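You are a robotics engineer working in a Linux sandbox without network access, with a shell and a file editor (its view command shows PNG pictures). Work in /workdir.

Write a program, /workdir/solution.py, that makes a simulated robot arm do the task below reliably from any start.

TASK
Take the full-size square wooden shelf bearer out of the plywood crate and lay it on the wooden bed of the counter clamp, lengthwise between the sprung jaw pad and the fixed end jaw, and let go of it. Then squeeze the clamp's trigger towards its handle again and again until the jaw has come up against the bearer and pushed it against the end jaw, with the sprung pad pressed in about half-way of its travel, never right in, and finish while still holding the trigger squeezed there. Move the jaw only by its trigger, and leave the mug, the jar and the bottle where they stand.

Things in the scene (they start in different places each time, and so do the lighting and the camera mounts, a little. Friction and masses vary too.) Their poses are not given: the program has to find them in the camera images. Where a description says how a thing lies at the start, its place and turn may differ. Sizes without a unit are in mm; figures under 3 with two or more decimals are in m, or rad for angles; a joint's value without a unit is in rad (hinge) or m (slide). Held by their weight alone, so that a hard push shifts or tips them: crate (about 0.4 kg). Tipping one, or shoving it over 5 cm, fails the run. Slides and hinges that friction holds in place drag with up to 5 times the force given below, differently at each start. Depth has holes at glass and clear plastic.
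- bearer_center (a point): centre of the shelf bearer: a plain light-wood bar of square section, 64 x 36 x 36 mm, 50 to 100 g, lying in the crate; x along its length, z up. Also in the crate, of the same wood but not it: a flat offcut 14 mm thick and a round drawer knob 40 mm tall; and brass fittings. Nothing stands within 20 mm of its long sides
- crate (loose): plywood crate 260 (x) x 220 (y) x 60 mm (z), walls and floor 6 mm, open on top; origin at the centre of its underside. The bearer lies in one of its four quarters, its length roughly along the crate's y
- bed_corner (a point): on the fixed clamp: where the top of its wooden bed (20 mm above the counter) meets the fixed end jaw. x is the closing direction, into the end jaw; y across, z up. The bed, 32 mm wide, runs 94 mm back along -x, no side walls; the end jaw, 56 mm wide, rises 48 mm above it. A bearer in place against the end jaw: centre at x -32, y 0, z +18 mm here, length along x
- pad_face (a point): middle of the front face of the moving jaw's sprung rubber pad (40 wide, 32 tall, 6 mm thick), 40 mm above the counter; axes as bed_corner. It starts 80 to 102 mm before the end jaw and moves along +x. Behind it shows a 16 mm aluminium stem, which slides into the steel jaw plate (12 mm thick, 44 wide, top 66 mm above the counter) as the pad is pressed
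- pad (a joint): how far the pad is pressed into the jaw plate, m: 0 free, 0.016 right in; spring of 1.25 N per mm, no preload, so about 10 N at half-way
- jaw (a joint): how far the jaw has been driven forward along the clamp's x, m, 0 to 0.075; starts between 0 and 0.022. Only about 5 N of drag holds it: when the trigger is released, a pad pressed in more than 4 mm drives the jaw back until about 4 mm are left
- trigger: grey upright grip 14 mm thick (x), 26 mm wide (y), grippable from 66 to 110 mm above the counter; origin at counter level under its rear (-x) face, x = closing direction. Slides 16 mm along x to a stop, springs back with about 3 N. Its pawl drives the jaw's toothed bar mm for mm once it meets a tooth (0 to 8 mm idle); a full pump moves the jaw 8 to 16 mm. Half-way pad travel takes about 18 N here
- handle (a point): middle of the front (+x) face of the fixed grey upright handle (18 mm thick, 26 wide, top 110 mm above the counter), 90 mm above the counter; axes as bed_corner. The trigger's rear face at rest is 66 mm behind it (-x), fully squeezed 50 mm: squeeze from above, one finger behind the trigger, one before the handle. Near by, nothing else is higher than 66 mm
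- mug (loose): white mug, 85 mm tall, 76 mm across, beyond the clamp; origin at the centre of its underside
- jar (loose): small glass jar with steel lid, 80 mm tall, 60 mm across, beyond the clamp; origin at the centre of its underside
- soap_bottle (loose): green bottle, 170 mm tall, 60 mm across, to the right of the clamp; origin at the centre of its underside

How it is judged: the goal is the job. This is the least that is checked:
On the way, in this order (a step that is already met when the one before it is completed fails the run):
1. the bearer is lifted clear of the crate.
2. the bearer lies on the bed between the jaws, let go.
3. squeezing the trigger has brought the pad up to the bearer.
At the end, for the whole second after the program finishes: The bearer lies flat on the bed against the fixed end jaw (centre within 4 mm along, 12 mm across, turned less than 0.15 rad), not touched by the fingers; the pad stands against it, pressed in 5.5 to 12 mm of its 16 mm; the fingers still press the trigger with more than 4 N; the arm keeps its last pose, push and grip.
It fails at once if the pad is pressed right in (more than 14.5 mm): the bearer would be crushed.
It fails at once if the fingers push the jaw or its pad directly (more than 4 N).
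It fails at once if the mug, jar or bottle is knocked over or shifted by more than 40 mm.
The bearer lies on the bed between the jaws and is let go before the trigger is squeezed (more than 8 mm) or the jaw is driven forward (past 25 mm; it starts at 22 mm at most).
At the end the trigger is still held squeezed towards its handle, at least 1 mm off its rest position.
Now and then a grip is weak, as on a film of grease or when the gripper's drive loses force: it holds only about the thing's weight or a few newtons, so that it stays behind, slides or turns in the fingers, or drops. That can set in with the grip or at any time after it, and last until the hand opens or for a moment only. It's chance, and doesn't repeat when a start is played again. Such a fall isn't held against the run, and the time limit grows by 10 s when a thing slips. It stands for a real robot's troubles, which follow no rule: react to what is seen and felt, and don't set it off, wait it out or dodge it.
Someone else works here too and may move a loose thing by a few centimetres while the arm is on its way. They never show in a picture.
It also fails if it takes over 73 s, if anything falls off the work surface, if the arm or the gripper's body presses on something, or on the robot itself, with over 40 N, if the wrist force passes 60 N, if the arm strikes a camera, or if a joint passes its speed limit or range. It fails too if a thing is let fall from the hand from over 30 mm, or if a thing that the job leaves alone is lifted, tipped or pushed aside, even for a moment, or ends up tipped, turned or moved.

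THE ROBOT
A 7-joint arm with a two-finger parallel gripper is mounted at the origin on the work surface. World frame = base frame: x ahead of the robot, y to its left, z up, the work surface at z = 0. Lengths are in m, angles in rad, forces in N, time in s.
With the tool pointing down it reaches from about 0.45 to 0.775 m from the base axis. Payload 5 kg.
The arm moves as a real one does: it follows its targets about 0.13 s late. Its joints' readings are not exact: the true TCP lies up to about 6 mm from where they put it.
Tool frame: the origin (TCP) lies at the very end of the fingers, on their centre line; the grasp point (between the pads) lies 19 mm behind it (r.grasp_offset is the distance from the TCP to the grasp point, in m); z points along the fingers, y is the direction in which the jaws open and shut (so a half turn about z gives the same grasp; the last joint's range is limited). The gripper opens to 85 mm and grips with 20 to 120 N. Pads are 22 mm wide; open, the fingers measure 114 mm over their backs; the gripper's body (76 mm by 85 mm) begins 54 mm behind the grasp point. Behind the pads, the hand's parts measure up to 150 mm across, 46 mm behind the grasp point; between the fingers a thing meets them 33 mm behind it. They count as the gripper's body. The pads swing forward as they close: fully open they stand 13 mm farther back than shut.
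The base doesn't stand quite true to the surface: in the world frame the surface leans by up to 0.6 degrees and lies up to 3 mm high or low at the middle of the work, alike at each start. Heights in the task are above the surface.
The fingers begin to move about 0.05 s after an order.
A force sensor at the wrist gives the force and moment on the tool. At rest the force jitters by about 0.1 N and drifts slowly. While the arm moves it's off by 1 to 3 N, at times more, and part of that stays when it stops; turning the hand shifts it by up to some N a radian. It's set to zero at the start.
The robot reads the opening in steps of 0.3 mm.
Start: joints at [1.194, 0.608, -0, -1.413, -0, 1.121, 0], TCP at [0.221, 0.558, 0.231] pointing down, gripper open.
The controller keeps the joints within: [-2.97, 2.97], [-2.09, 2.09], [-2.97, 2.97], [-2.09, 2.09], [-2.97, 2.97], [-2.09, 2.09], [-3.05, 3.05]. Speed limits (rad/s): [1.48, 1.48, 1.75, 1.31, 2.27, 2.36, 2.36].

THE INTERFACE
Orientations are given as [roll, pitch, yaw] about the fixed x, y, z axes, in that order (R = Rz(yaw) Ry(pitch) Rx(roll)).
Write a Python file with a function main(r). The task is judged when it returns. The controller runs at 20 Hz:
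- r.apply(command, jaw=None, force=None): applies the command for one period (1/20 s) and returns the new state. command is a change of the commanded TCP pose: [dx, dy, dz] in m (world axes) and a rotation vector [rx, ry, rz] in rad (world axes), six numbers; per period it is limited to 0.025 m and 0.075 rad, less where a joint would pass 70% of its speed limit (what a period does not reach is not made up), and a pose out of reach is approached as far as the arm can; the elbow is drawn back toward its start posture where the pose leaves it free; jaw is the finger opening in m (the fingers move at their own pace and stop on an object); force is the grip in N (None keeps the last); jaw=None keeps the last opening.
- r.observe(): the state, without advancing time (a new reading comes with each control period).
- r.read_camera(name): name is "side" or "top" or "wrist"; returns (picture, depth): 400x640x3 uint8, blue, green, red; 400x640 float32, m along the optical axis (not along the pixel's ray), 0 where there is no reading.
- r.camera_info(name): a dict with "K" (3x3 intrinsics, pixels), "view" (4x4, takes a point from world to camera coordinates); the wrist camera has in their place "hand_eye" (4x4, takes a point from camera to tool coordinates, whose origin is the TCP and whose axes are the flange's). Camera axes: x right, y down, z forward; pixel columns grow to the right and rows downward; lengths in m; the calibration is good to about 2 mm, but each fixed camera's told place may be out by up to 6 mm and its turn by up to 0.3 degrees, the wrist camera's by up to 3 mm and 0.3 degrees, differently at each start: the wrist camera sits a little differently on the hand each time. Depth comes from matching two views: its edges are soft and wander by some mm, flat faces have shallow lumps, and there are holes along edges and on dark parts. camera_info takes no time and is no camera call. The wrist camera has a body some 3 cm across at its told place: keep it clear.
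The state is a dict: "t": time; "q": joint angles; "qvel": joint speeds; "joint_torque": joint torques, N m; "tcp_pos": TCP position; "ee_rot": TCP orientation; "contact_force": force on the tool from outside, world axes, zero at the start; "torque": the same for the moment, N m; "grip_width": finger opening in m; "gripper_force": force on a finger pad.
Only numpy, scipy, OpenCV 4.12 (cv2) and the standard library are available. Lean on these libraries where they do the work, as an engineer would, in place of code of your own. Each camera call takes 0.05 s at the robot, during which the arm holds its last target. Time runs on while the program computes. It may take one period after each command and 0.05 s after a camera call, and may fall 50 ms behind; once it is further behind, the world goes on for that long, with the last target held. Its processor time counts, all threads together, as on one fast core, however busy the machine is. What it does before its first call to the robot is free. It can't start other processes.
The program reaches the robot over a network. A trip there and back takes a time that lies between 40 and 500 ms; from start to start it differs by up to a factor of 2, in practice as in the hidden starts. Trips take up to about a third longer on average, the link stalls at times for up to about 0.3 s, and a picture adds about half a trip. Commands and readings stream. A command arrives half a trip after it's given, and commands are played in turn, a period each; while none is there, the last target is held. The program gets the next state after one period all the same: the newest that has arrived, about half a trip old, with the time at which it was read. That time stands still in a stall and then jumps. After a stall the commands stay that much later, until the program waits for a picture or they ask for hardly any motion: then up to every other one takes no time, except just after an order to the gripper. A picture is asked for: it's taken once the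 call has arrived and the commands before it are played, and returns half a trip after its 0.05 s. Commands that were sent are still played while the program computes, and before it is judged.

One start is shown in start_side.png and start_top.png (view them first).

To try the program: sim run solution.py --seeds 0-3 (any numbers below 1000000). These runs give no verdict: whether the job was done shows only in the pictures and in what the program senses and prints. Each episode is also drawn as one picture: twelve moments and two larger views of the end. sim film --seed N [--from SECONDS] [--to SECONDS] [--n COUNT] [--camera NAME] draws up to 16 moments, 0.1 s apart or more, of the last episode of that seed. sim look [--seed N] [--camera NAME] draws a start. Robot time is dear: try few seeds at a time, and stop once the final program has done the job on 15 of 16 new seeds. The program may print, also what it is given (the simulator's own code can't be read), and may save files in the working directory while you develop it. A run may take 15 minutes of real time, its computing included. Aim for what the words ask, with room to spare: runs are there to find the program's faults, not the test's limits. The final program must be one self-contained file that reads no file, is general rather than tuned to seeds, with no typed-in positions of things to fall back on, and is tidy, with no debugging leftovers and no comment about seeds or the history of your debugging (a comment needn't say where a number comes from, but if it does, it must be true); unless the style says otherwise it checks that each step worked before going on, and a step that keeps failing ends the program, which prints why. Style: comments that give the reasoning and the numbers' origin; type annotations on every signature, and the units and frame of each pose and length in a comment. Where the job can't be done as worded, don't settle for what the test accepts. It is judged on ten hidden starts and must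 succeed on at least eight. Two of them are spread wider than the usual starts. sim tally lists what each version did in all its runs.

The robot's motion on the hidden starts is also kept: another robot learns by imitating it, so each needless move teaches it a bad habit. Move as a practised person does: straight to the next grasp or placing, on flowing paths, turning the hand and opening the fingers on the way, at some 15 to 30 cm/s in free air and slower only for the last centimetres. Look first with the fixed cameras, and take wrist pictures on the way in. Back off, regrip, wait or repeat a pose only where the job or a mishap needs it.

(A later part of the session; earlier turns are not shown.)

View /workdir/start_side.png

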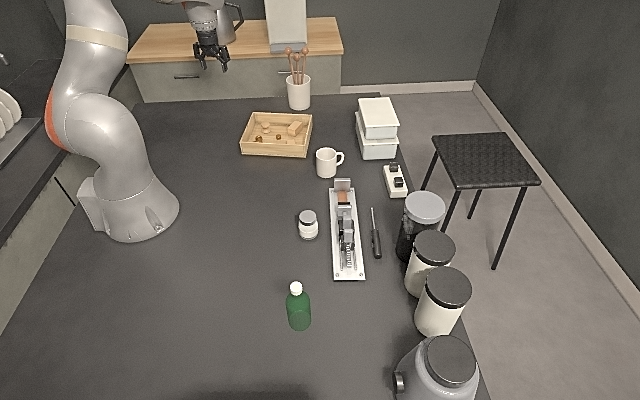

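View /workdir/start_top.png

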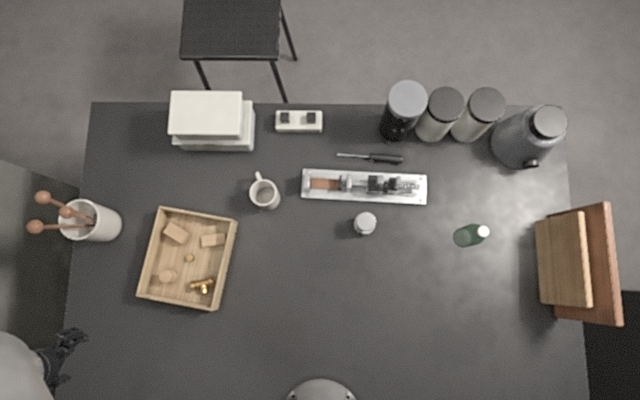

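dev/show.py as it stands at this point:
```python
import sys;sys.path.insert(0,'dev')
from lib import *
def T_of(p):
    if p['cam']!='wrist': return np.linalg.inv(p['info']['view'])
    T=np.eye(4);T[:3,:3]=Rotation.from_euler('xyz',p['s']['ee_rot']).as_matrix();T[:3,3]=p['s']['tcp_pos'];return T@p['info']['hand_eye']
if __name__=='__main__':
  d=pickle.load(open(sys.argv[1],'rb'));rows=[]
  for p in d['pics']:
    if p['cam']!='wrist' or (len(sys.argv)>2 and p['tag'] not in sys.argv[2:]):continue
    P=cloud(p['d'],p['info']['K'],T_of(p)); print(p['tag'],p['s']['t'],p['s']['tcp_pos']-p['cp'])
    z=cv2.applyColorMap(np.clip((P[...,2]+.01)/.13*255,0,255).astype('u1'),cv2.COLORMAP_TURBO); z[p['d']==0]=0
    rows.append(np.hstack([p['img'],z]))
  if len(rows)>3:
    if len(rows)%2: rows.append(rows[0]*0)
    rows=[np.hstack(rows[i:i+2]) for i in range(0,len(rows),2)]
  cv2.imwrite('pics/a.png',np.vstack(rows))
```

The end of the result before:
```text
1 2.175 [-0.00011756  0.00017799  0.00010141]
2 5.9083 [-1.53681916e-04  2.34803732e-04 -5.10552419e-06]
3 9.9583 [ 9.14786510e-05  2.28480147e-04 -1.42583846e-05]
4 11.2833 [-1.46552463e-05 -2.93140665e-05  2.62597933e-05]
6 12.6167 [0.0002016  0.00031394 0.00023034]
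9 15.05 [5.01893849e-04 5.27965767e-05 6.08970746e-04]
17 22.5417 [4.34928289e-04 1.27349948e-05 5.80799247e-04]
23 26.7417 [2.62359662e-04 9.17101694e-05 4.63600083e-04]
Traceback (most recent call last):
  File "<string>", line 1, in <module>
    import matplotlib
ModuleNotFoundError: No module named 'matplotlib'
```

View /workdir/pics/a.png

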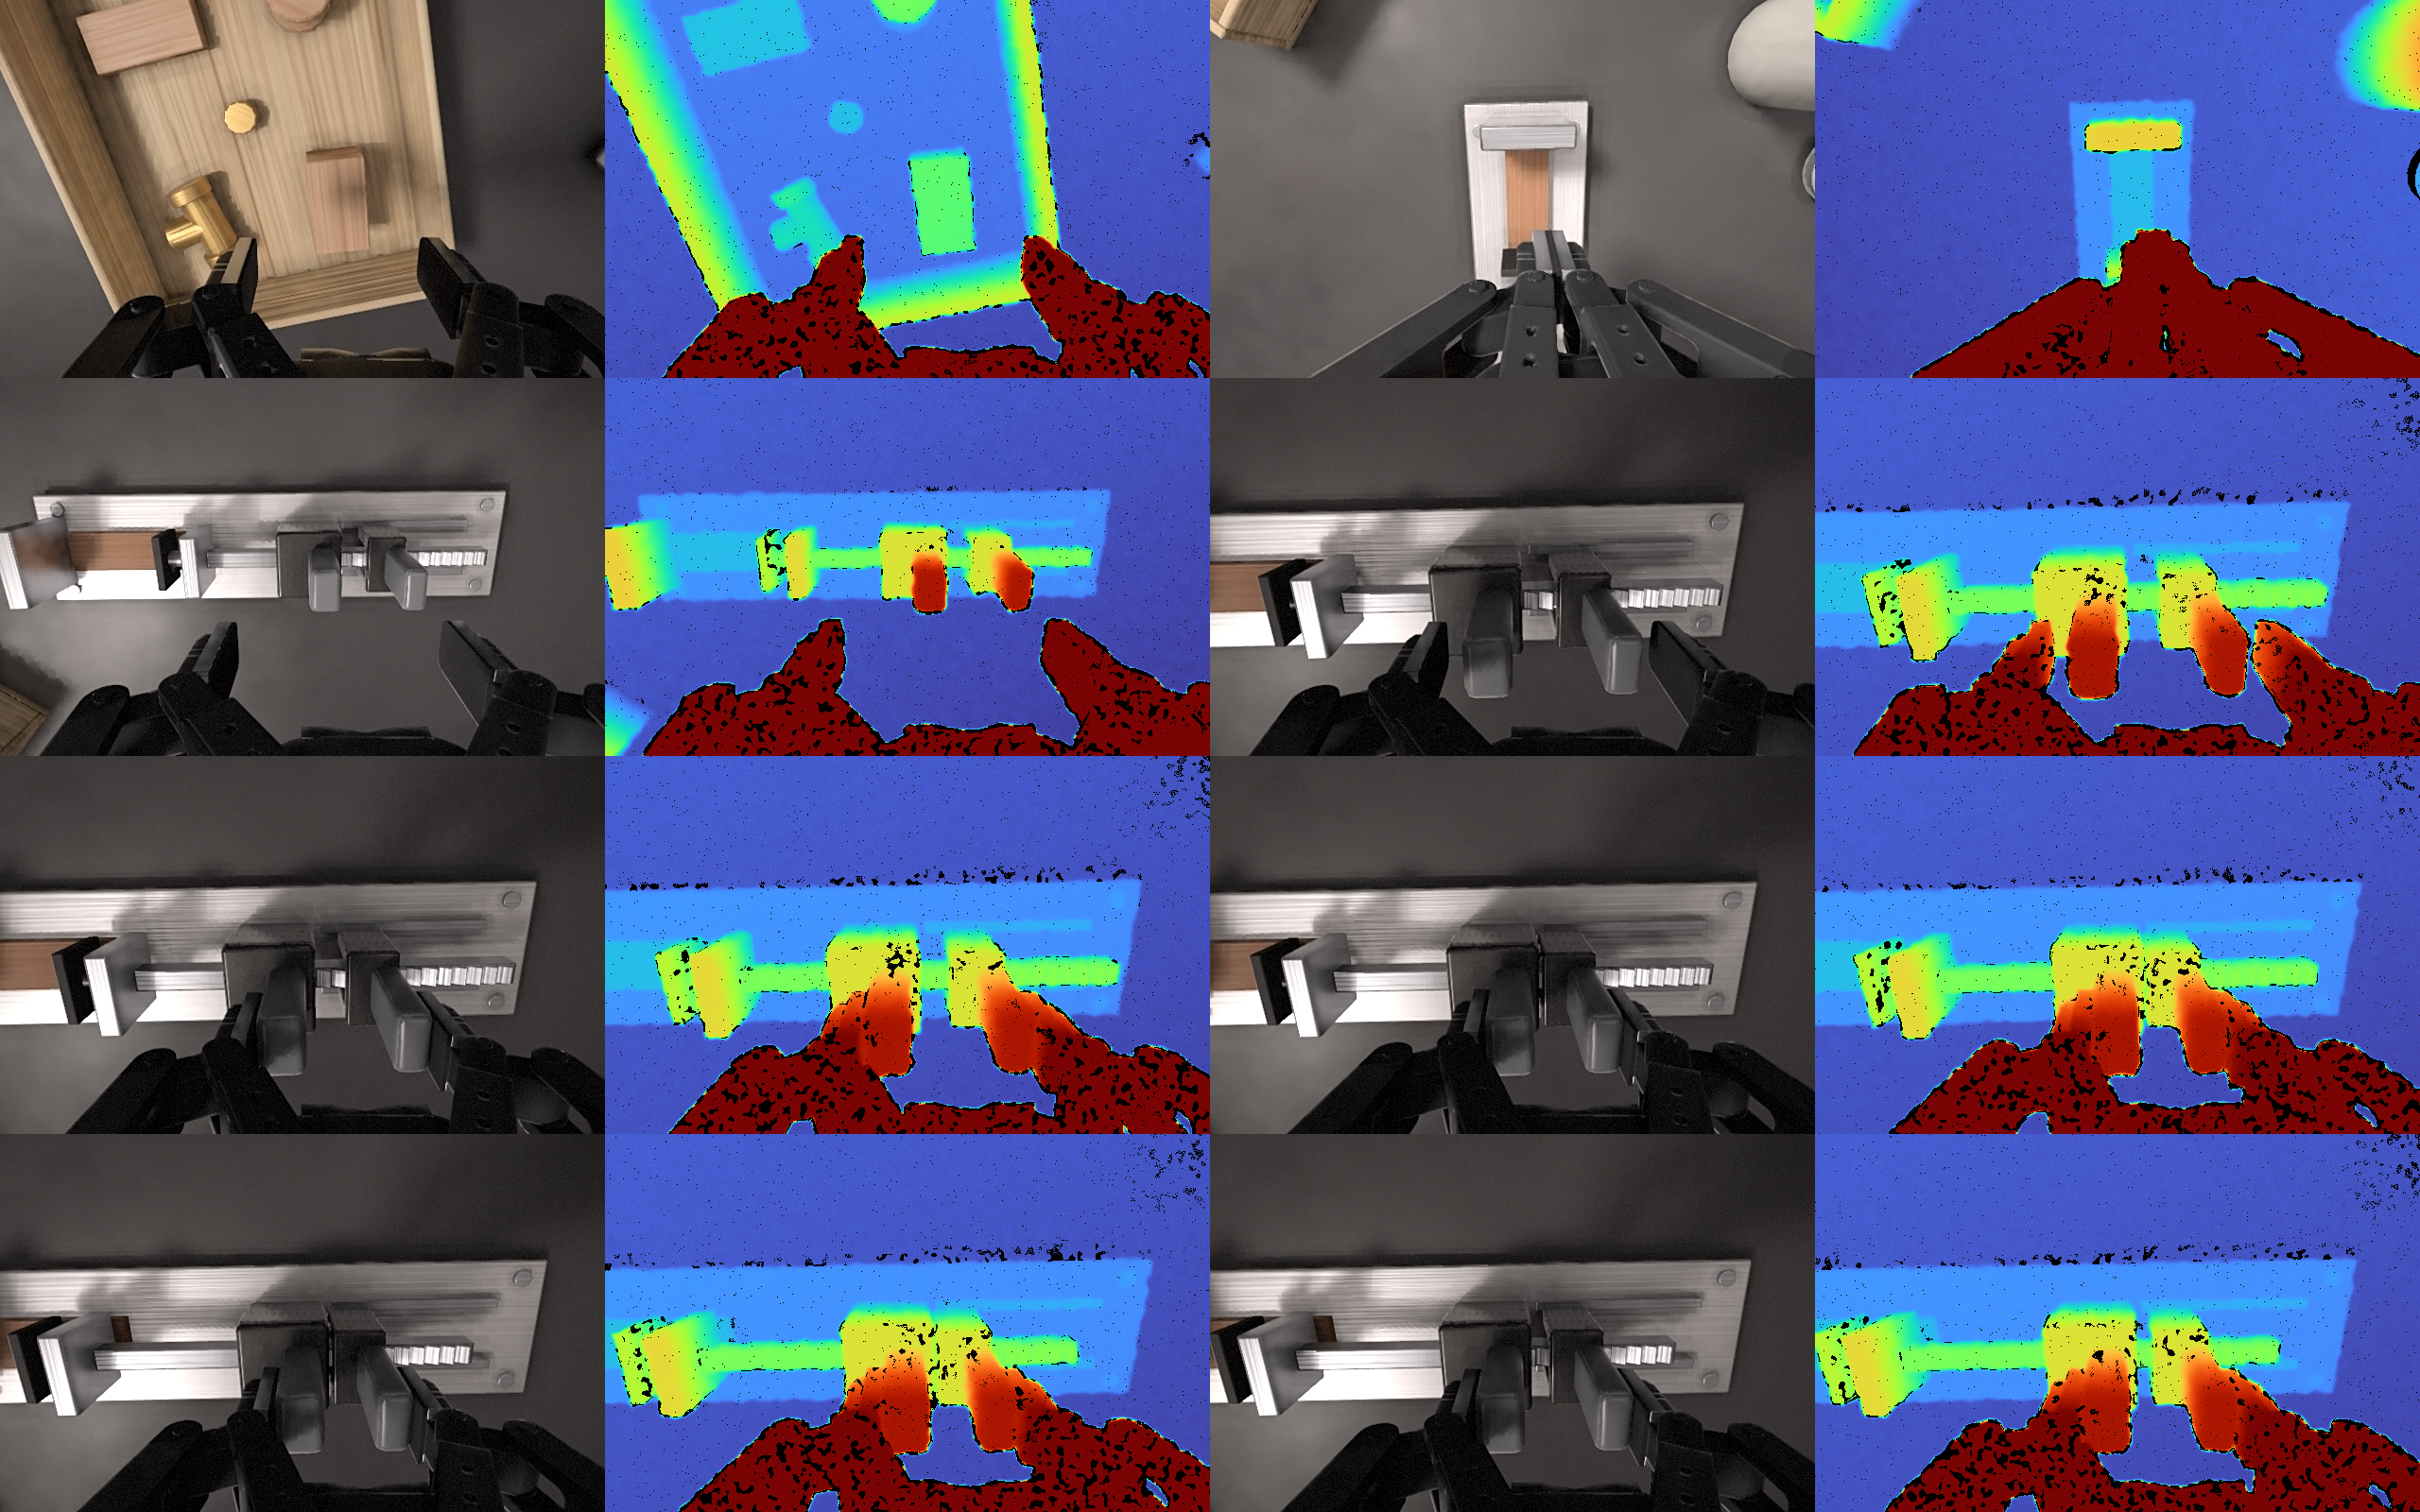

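```bash
cd /workdir; cat > dev/ts.py <<'E'
import sys,pickle,numpy as np
d=pickle.load(open('data/r_%s.pkl'%sys.argv[1],'rb'));a,b=map(float,sys.argv[2:4]);ks={p['k'] for p in d['pics']}
np.set_printoptions(suppress=True,precision=1,linewidth=200)
for k,s in enumerate(d['log']):
    if a<=s['t']<=b: print('*' if k in ks else ' ','%.2f cj %.1f w %.1f Fg %.1f'%(s['t'],s['cj']*1e3,s['grip_width']*1e3,s['gripper_force']),s['contact_force'],s['tcp_pos']*1e3,(s['cp']-s['tcp_pos'])*1e3)
E
python3 dev/ts.py 9145 3.0 5.2; echo; python3 dev/ts.py 5162 3.6 5.4;echo;  python3 dev/ts.py 9145 14 18; python3 dev/show.py data/r_5162.pkl 2 3 30
```

View /workdir/pics/a.png

```text
  3.02 cj 54.0 w 54.0 Fg 0.0 [ 0.4 -1.1  1.1] [368.2 293.1  47.5] [ -0.1  -0.1 -20.6]
  3.08 cj 54.0 w 54.0 Fg 0.0 [0.6 0.5 0.5] [368.2 293.   42.8] [ -0.1  -0.  -19.2]
  3.12 cj 54.0 w 54.0 Fg 0.0 [ 0.6  0.  -0.4] [368.2 293.   38.1] [ -0.1  -0.  -16.8]
  3.16 cj 54.0 w 54.0 Fg 0.0 [ 0.1 -0.3 -0.8] [368.2 293.   35. ] [ -0.   -0.  -15.2]
  3.21 cj 54.0 w 54.0 Fg 0.0 [ 0.2 -0.7 -0.4] [368.1 293.   30.7] [ -0.    0.  -11.6]
  3.27 cj 54.0 w 54.0 Fg 0.0 [ 0.8 -0.2 -0.3] [368.1 293.   25.9] [-0.  0. -7.]
  3.33 cj 0.0 w 54.0 Fg 0.0 [ 1.  -0.8 -1. ] [368.1 292.9  23.1] [ 0.   0.  -4.2]
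  3.38 cj 0.0 w 54.0 Fg 0.0 [ 0.3 -0.4 -0.9] [368.1 292.9  20.9] [ 0.1  0.1 -2. ]
  3.43 cj 0.0 w 54.0 Fg 0.0 [ 0.4 -0.2 -0.2] [368.1 292.9  19.8] [ 0.1  0.1 -1. ]
  3.48 cj 0.0 w 48.1 Fg 0.0 [ 0.4 -0.  -0.3] [368.1 292.9  19.3] [ 0.   0.1 -0.4]
  3.52 cj 0.0 w 42.1 Fg 0.0 [ 0.6 -0.2 -0.4] [368.1 293.   19.1] [ 0.   0.  -0.2]
  3.57 cj 0.0 w 35.9 Fg 6.7 [ 1.3 -2.   9.2] [368.1 293.   19. ] [ 0.   0.  -0.1]
  3.63 cj 0.0 w 35.4 Fg 39.2 [-2.2 -1.9 14.4] [368.1 293.   19.1] [-0.  -0.  -0.2]
  3.67 cj 0.0 w 35.4 Fg 39.2 [-2.1 -2.  14.5] [368.1 293.   19.1] [-0.  -0.  -0.2]
  3.73 cj 0.0 w 35.4 Fg 39.2 [-2.4 -2.1 14.8] [368.1 293.   19.1] [-0.  -0.  -0.2]
  3.77 cj 0.0 w 35.4 Fg 41.6 [-0.  -0.4  4.2] [368.2 293.   19. ] [-0.1 -0.  -0.1]
  3.83 cj 0.0 w 35.9 Fg 12.4 [ 0.4 -0.2 -0.6] [368.2 293.   18.9] [-0.  -0.  -0.1]
  3.87 cj 0.0 w 35.9 Fg 3.2 [ 0.5 -0.1 -0.2] [368.1 293.   18.9] [-0. -0. -0.]
  3.92 cj 0.0 w 35.9 Fg 1.9 [ 0.4 -0.1  0. ] [368.1 293.   18.9] [-0. -0. -0.]
  3.98 cj 0.0 w 35.9 Fg 1.8 [ 0.6 -0.1  0.1] [368.1 293.   18.9] [-0. -0. -0.]
  4.03 cj 0.0 w 35.9 Fg 1.7 [ 0.5 -0.1  0.1] [368.1 293.   18.9] [-0.  -0.   0.5]
  4.08 cj 0.0 w 35.9 Fg 1.7 [ 0.4 -0.1  0.1] [368.1 293.   18.9] [-0.  -0.   2.6]
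  4.12 cj 0.0 w 35.9 Fg 1.7 [ 0.5 -0.1 -0.1] [368.1 293.   18.9] [-0.  -0.   6.8]
  4.17 cj 0.0 w 35.9 Fg 1.7 [ 0.4 -0.2 -0.5] [368.1 293.   19. ] [ 0.   0.  13.7]
  4.22 cj 0.0 w 35.9 Fg 1.7 [ 0.6 -0.4 -1.1] [368.1 293.   19.7] [ 0.   0.  22.6]
  4.27 cj 0.0 w 35.9 Fg 1.6 [ 0.7 -0.5 -1.4] [368.  292.9  21.1] [ 0.1  0.1 33.1]
  4.33 cj 0.0 w 35.9 Fg 1.4 [ 0.1 -0.4 -2.3] [368.  292.9  25.9] [ 0.2  0.1 41.6]
  4.38 cj 0.0 w 35.9 Fg 1.1 [-0.3  0.7 -2.2] [367.9 292.9  31. ] [ 0.4 -0.4 50.3]
  4.43 cj 0.0 w 35.9 Fg 1.2 [-0.3 -0.1 -2.2] [368.  292.9  40.9] [ 1.3 -2.2 53.8]
  4.46 cj 0.0 w 35.6 Fg 0.0 [ 1.3  0.3 -2.4] [368.  293.   46.1] [ 3.1 -6.1 60.4]
  4.53 cj 0.0 w 25.1 Fg 0.0 [ 1.   1.3 -1.5] [368.2 293.   61.9] [  6.1 -12.4  54. ]
  4.58 cj 0.0 w 17.3 Fg 0.0 [ 0.2  0.9 -0.6] [368.6 292.4  74.8] [  9.9 -20.5  47.8]
  4.62 cj 0.0 w 9.2 Fg 0.0 [0.8 0.4 0.7] [369.5 290.9  87.7] [ 14.3 -29.7  39. ]
  4.66 cj 0.0 w 3.8 Fg 0.0 [0.4 0.6 0.8] [370.4 289.1  95.8] [ 19.3 -39.9  32.7]
  4.72 cj 0.0 w 0.0 Fg 0.0 [-0.1  1.5  2. ] [373.8 282.5 109.6] [ 22.1 -45.8  19.1]
  4.77 cj 0.0 w 0.0 Fg 0.0 [-1.5 -0.1  2.3] [376.9 276.4 116.3] [ 25.3 -52.2  12.1]
  4.83 cj 0.0 w 0.0 Fg 0.0 [0.1 1.1 0.9] [382.2 265.5 122.7] [ 26.1 -53.8   5.4]
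  4.88 cj 0.0 w 0.0 Fg 0.0 [ 0.2 -0.5  1.4] [387.7 254.6 125.9] [ 26.8 -55.4   1.9]
  4.92 cj 0.0 w 0.0 Fg 0.0 [0.7 0.4 1.7] [393.5 242.8 127.4] [ 27.1 -56.1   0.1]
  4.97 cj 0.0 w 0.0 Fg 0.0 [1.  0.  1.1] [398.5 232.6 127.9] [ 28.3 -58.4  -0.7]
  5.03 cj 0.0 w 0.0 Fg 0.0 [ 1.  -0.3 -0.5] [405.7 218.1 128. ] [ 27.3 -56.5  -1.1]
  5.08 cj 0.0 w 0.0 Fg 0.0 [ 0.3 -0.8 -1.7] [411.8 205.6 127.8] [ 27.4 -56.5  -1.2]
  5.13 cj 0.0 w 0.0 Fg 0.0 [-1.6 -0.6 -2.1] [419.  191.1 127.6] [ 26.4 -54.4  -1.2]
  5.17 cj 0.0 w 0.0 Fg 0.0 [-0.2 -2.5 -1.3] [424.1 180.7 127.4] [ 27.5 -56.5  -1.3]

  3.60 cj 0.0 w 47.0 Fg 0.0 [ 0.4  0.4 -0.7] [487.2 330.1  21.6] [ 0.1  0.  -0.3]
  3.64 cj 0.0 w 40.8 Fg 0.0 [ 0.6  0.4 -0.5] [487.2 330.1  21.4] [ 0.   0.  -0.2]
  3.69 cj 0.0 w 35.4 Fg 39.4 [1.1 1.2 9.1] [487.3 330.1  21.5] [-0.  -0.  -0.2]
  3.75 cj 0.0 w 35.4 Fg 40.0 [-1.1 -0.6 10. ] [487.4 330.2  21.6] [-0.1 -0.1 -0.3]
  3.80 cj 0.0 w 35.4 Fg 40.0 [-1.2 -0.6  9.9] [487.4 330.2  21.6] [-0.1 -0.1 -0.3]
  3.84 cj 0.0 w 35.4 Fg 40.0 [-1.4 -0.8 10.1] [487.4 330.2  21.6] [-0.1 -0.1 -0.3]
  3.89 cj 0.0 w 35.4 Fg 40.0 [-1.3 -0.7 10.1] [487.4 330.2  21.6] [-0.1 -0.1 -0.3]
  3.95 cj 0.0 w 35.4 Fg 40.0 [-1.4 -0.8 10.1] [487.4 330.2  21.6] [-0.1 -0.1 -0.3]
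  4.00 cj 0.0 w 35.4 Fg 40.0 [-1.4 -0.6 10.2] [487.4 330.2  21.6] [-0.1 -0.1 -0.3]
  4.05 cj 0.0 w 35.4 Fg 40.0 [-1.6 -0.6 10.1] [487.4 330.2  21.6] [-0.1 -0.1 -0.3]
  4.08 cj 0.0 w 35.4 Fg 40.0 [-1.5 -0.7 10.3] [487.4 330.2  21.6] [-0.1 -0.1 -0.3]
  4.13 cj 0.0 w 35.4 Fg 40.0 [-1.5 -0.7 10.1] [487.4 330.2  21.6] [-0.1 -0.1  0.2]
  4.19 cj 0.0 w 35.4 Fg 40.0 [-1.6 -0.7 10.3] [487.4 330.2  21.6] [-0.1 -0.1  2.2]
  4.25 cj 0.0 w 35.4 Fg 40.0 [-1.1 -0.5  8.2] [487.4 330.2  21.6] [-0.1 -0.1  6.4]
  4.30 cj 0.0 w 35.4 Fg 39.9 [ 0.4  0.5 -1.6] [487.3 330.2  21.7] [-0.1 -0.1 13.1]
  4.35 cj 0.0 w 35.4 Fg 39.9 [ 0.3  0.3 -2. ] [487.2 330.   22.5] [ 0.1  0.  21.7]
  4.38 cj 0.0 w 35.4 Fg 39.9 [ 0.4  0.6 -2.1] [487.1 330.   23.8] [ 0.1  0.1 32. ]
  4.44 cj 0.0 w 35.4 Fg 39.9 [ 0.1 -0.1 -2.6] [487.  330.   28.1] [ 0.2  0.1 40.7]
  4.49 cj 0.0 w 35.4 Fg 39.9 [ 0.1  1.1 -2.5] [487.  329.9  34.2] [ 0.4 -0.4 48.2]
  4.54 cj 0.0 w 35.4 Fg 39.9 [ 1.1  0.3 -1.9] [487.  330.   42.7] [ 0.9 -2.4 52.7]
  4.60 cj 0.0 w 35.4 Fg 39.9 [ 1.3 -0.1 -1.3] [487.2 330.   55.2] [ 1.9 -6.5 51.8]
  4.64 cj 0.0 w 35.4 Fg 39.9 [ 1.5  0.6 -1.3] [487.3 329.9  65.4] [  3.7 -13.2  51. ]
  4.69 cj 0.0 w 35.4 Fg 39.9 [ 1.1  0.  -1.7] [487.6 329.3  78.1] [  5.9 -21.9  44.9]
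  4.74 cj 0.0 w 35.4 Fg 39.9 [0.8 2.1 0.3] [488.2 327.3  90.7] [  8.5 -31.4  36.4]
  4.80 cj 0.0 w 35.4 Fg 39.9 [-0.5  2.3  1.4] [489.5 322.7 103.8] [ 10.7 -39.7  25.1]
  4.85 cj 0.0 w 35.4 Fg 39.9 [0.3 2.9 1.5] [491.4 316.2 113. ] [ 12.6 -46.8  16.2]
  4.88 cj 0.0 w 35.4 Fg 39.9 [-0.2  1.8  1.2] [493.  310.6 117.9] [ 14.7 -54.6  11.1]
  4.94 cj 0.0 w 35.4 Fg 39.9 [-0.4  1.5  1.3] [496.4 298.5 123.9] [ 15.  -56.    4.9]
  4.99 cj 0.0 w 35.4 Fg 39.9 [-0.5  0.6  1.5] [499.8 286.5 126.8] [ 15.3 -57.5   1.9]
  5.04 cj 0.0 w 35.4 Fg 39.9 [-0.8  0.7  0.1] [503.3 273.6 128.1] [ 15.5 -58.1   0.4]
  5.09 cj 0.0 w 35.4 Fg 39.9 [-0.4  0.8 -0.1] [506.9 260.4 128.6] [ 15.7 -58.3  -0.3]
  5.15 cj 0.0 w 35.4 Fg 39.9 [ 0.4 -0.3 -0.3] [511.1 244.8 128.7] [ 15.1 -56.2  -0.6]
  5.19 cj 0.0 w 35.4 Fg 39.9 [0.4 0.1 0.4] [514.2 233.6 128.6] [ 15.7 -58.4  -0.7]
  5.25 cj 0.0 w 35.4 Fg 39.9 [ 0.1  1.2 -2.8] [518.5 217.9 128.5] [ 15.2 -56.2  -0.7]
  5.29 cj 0.0 w 35.4 Fg 39.9 [-0.5 -0.5 -1.2] [521.6 206.7 128.3] [ 15.8 -58.5  -0.7]
  5.33 cj 0.0 w 35.4 Fg 39.9 [-1.1 -0.1 -0.3] [524.1 197.7 128.2] [ 17.  -63.   -0.8]
  5.40 cj 0.0 w 35.4 Fg 39.9 [-0.4 -0.4 -2. ] [529.7 177.5 128. ] [ 15.1 -56.3  -0.7]

  14.01 cj 54.0 w 54.8 Fg 23.3 [-3.5 10.7 48.3] [ 425.3 -118.7   78.2] [-0.3  0.2 -0.6]
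  14.05 cj 54.0 w 54.5 Fg 18.1 [-3.1  7.1 37.2] [ 425.4 -118.5   78.2] [-0.4 -0.1 -0.6]
  14.10 cj 54.0 w 54.5 Fg 17.8 [-3.1  5.7 36.8] [ 425.4 -118.4   78.2] [-0.4 -0.1 -0.6]
* 14.36 cj 53.4 w 54.5 Fg 17.0 [-3.3  4.  35.8] [ 425.4 -118.4   78.1] [-0.4  0.1 -0.6]
  14.40 cj 52.9 w 54.5 Fg 17.0 [-3.2  4.  35.7] [ 425.4 -118.4   78.1] [-0.3  0.4 -0.6]
  14.46 cj 52.3 w 54.5 Fg 16.9 [-3.3  3.7 35.9] [ 425.4 -118.4   78.1] [-0.2  0.7 -0.6]
  14.52 cj 51.7 w 53.7 Fg 22.9 [-3.5  9.8 48.3] [ 425.5 -118.2   78.2] [-0.2  0.7 -0.6]
  14.55 cj 51.1 w 53.5 Fg 18.6 [-3.   7.  38.6] [ 425.6 -117.9   78.2] [-0.2  0.8 -0.6]
  14.60 cj 50.6 w 52.9 Fg 18.7 [-2.8  7.4 38.6] [ 425.7 -117.7   78.2] [-0.2  0.8 -0.7]
  14.65 cj 50.0 w 52.1 Fg 18.7 [-2.9  7.1 38.8] [ 425.8 -117.4   78.2] [-0.2  0.8 -0.7]
  14.72 cj 50.0 w 51.6 Fg 23.7 [-2.7 10.5 48.6] [ 425.9 -117.1   78.2] [-0.3  0.5 -0.7]
  14.76 cj 50.0 w 51.0 Fg 18.2 [-2.4  6.5 37.5] [ 426.  -116.9   78.2] [-0.4  0.2 -0.7]
  14.79 cj 50.0 w 50.5 Fg 19.7 [-1.7  8.3 39.8] [ 426.1 -116.7   78.3] [-0.5  0.  -0.7]
  14.86 cj 50.0 w 50.5 Fg 17.8 [-2.5  4.8 36.5] [ 426.1 -116.6   78.2] [-0.5 -0.1 -0.6]
* 15.09 cj 52.7 w 50.5 Fg 16.8 [-3.1  3.  37.1] [ 426.1 -116.6   78.2] [-0.9 -1.3 -0.6]
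  15.15 cj 55.4 w 50.5 Fg 16.8 [-3.3  2.9 36.9] [ 426.1 -116.6   78.2] [-1.3 -2.6 -0.6]
  15.21 cj 58.1 w 51.8 Fg 0.1 [ 0.4 -1.4 -0.7] [ 426.  -116.7   78.1] [-1.7 -3.8 -0.6]
  15.24 cj 60.9 w 52.7 Fg 0.8 [ 1.4 -2.1  0.4] [ 425.8 -117.1   77.9] [-1.9 -4.7 -0.3]
  15.30 cj 63.6 w 55.9 Fg 0.0 [ 0.3 -0.9  0.1] [ 425.3 -118.1   77.6] [-1.8 -5.  -0.1]
  15.35 cj 66.3 w 58.6 Fg 0.7 [ 0.4 -1.7 -1.1] [ 424.8 -119.2   77.6] [-1.7 -5.  -0. ]
  15.40 cj 69.0 w 61.3 Fg 0.0 [ 0.4 -1.1  0.3] [ 424.4 -120.4   77.5] [-1.2 -3.8 -0. ]
  15.45 cj 68.4 w 64.0 Fg 0.0 [ 0.9 -0.4  0.4] [ 424.  -121.7   77.5] [-0.8 -2.6  0. ]
  15.50 cj 67.9 w 66.7 Fg 0.0 [ 0.4 -2.   0.3] [ 423.6 -122.8   77.5] [-0.5 -1.4 -0. ]
  15.53 cj 67.3 w 68.8 Fg 0.0 [ 0.4 -1.5  0.1] [ 423.4 -123.4   77.5] [-0.3 -0.8 -0. ]
  15.60 cj 66.8 w 68.3 Fg 0.0 [ 0.8 -1.5  0.1] [ 423.2 -124.    77.5] [-0.1 -0.3 -0. ]
  15.64 cj 66.2 w 68.0 Fg 0.0 [ 0.8 -1.1  0. ] [ 423.1 -124.2   77.5] [-0.  -0.1 -0. ]
  15.70 cj 65.7 w 67.2 Fg 0.0 [ 0.8 -0.9 -0. ] [ 423.1 -124.2   77.5] [ 0.   0.1 -0. ]
  15.75 cj 65.1 w 66.7 Fg 3.7 [1.8 5.1 7.2] [ 423.2 -124.1   77.5] [ 0.1  0.3 -0. ]
  15.81 cj 64.6 w 65.9 Fg 8.6 [ 0.5  8.5 16.7] [ 423.2 -123.9   77.6] [ 0.1  0.4 -0.1]
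  15.84 cj 64.0 w 65.9 Fg 5.7 [ 0.3  6.4 12.3] [ 423.3 -123.8   77.7] [ 0.1  0.5 -0.2]
  15.91 cj 64.0 w 65.1 Fg 8.9 [ 1.4 13.8 19.2] [ 423.4 -123.4   77.7] [-0.   0.1 -0.2]
  15.95 cj 64.0 w 64.5 Fg 10.3 [ 1.4 12.9 20.6] [ 423.5 -123.2   77.8] [-0.1 -0.1 -0.2]
  16.01 cj 64.0 w 64.3 Fg 7.1 [ 0.8  8.5 14.8] [ 423.6 -123.    77.8] [-0.2 -0.3 -0.3]
  16.06 cj 64.0 w 64.3 Fg 6.2 [ 1.   6.6 12.9] [ 423.6 -123.    77.8] [-0.2 -0.3 -0.2]
* 16.28 cj 63.4 w 64.3 Fg 5.8 [ 0.4  6.1 12.7] [ 423.6 -122.9   77.7] [-0.1 -0.1 -0.2]
  16.33 cj 62.9 w 64.3 Fg 5.8 [ 0.5  6.  13. ] [ 423.6 -123.    77.7] [-0.   0.2 -0.2]
  16.37 cj 62.3 w 64.3 Fg 5.7 [ 0.6  5.8 13.1] [ 423.6 -122.9   77.7] [ 0.   0.4 -0.2]
  16.40 cj 61.8 w 63.7 Fg 7.6 [ 1.   8.9 15.7] [ 423.7 -122.8   77.8] [ 0.1  0.5 -0.2]
  16.48 cj 61.2 w 63.2 Fg 7.2 [ 0.9  8.9 15.1] [ 423.8 -122.5   77.8] [ 0.1  0.5 -0.3]
  16.52 cj 60.7 w 62.6 Fg 7.4 [ 1.1  9.4 15.9] [ 423.9 -122.3   77.8] [ 0.   0.6 -0.3]
  16.58 cj 60.1 w 62.4 Fg 6.4 [ 1.1  6.7 13.4] [ 423.9 -122.2   77.8] [ 0.1  0.7 -0.2]
  16.63 cj 59.6 w 62.1 Fg 6.8 [ 1.3  7.7 14.3] [ 424.  -122.    77.8] [ 0.1  0.8 -0.3]
  16.69 cj 59.0 w 61.3 Fg 10.6 [ 1.6 13.  21.1] [ 424.1 -121.7   77.8] [ 0.1  0.8 -0.3]
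  16.73 cj 59.0 w 61.0 Fg 7.9 [ 1.4 10.  16.5] [ 424.2 -121.5   77.8] [ 0.   0.5 -0.3]
  16.78 cj 59.0 w 60.2 Fg 7.2 [ 1.5  8.3 15.2] [ 424.3 -121.2   77.8] [-0.1  0.3 -0.3]
  16.83 cj 59.0 w 59.7 Fg 7.3 [ 1.7  8.4 15.1] [ 424.4 -120.9   77.8] [-0.2  0.  -0.3]
  16.88 cj 59.0 w 59.1 Fg 7.4 [ 2.   8.4 15.5] [ 424.5 -120.7   77.9] [-0.3 -0.2 -0.3]
* 17.18 cj 58.4 w 59.1 Fg 6.3 [ 1.3  4.8 13.3] [ 424.5 -120.7   77.8] [-0.2  0.  -0.2]
  17.23 cj 57.9 w 59.1 Fg 6.2 [ 1.3  4.6 13.5] [ 424.5 -120.7   77.8] [-0.1  0.3 -0.2]
  17.28 cj 57.3 w 58.9 Fg 12.2 [ 0.   7.9 23.1] [ 424.5 -120.5   77.8] [-0.1  0.4 -0.3]
  17.32 cj 56.8 w 58.6 Fg 19.2 [-1.7  8.7 29.9] [ 424.6 -120.4   77.9] [-0.   0.6 -0.3]
  17.38 cj 56.2 w 58.0 Fg 22.4 [-2.1  8.9 35.5] [ 424.6 -120.3   77.9] [-0.   0.7 -0.4]
  17.41 cj 55.7 w 57.8 Fg 18.2 [-2.8  6.8 31.9] [ 424.7 -120.    78. ] [-0.   0.7 -0.5]
  17.48 cj 55.1 w 57.0 Fg 22.7 [-3.8 10.2 44.2] [ 424.8 -119.7   78.1] [-0.   0.7 -0.5]
  17.52 cj 54.6 w 56.4 Fg 22.8 [-4.3 10.3 45.4] [ 424.9 -119.5   78.2] [-0.   0.7 -0.6]
  17.57 cj 54.0 w 56.2 Fg 17.6 [-4.   5.8 35.6] [ 425.  -119.2   78.2] [-0.   0.7 -0.6]
  17.63 cj 54.0 w 55.6 Fg 17.5 [-4.   6.2 36.9] [ 425.1 -119.    78.2] [-0.1  0.5 -0.6]
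  17.66 cj 54.0 w 55.1 Fg 19.1 [-3.  10.2 38.9] [ 425.2 -118.9   78.2] [-0.2  0.3 -0.6]
  17.72 cj 54.0 w 54.5 Fg 19.2 [-3.4  8.5 38.4] [ 425.3 -118.5   78.2] [-0.3 -0.  -0.6]
  17.77 cj 54.0 w 54.5 Fg 17.4 [-3.6  4.9 35.4] [ 425.3 -118.4   78.1] [-0.4 -0.1 -0.6]
2 6.475 [-1.18329972e-04  2.48570376e-04 -4.05278434e-05]
3 10.5583 [-3.91019812e-05  7.73190261e-05 -2.31067908e-05]
30 33.45 [ 0.00065844 -0.0018743   0.00108683]
```

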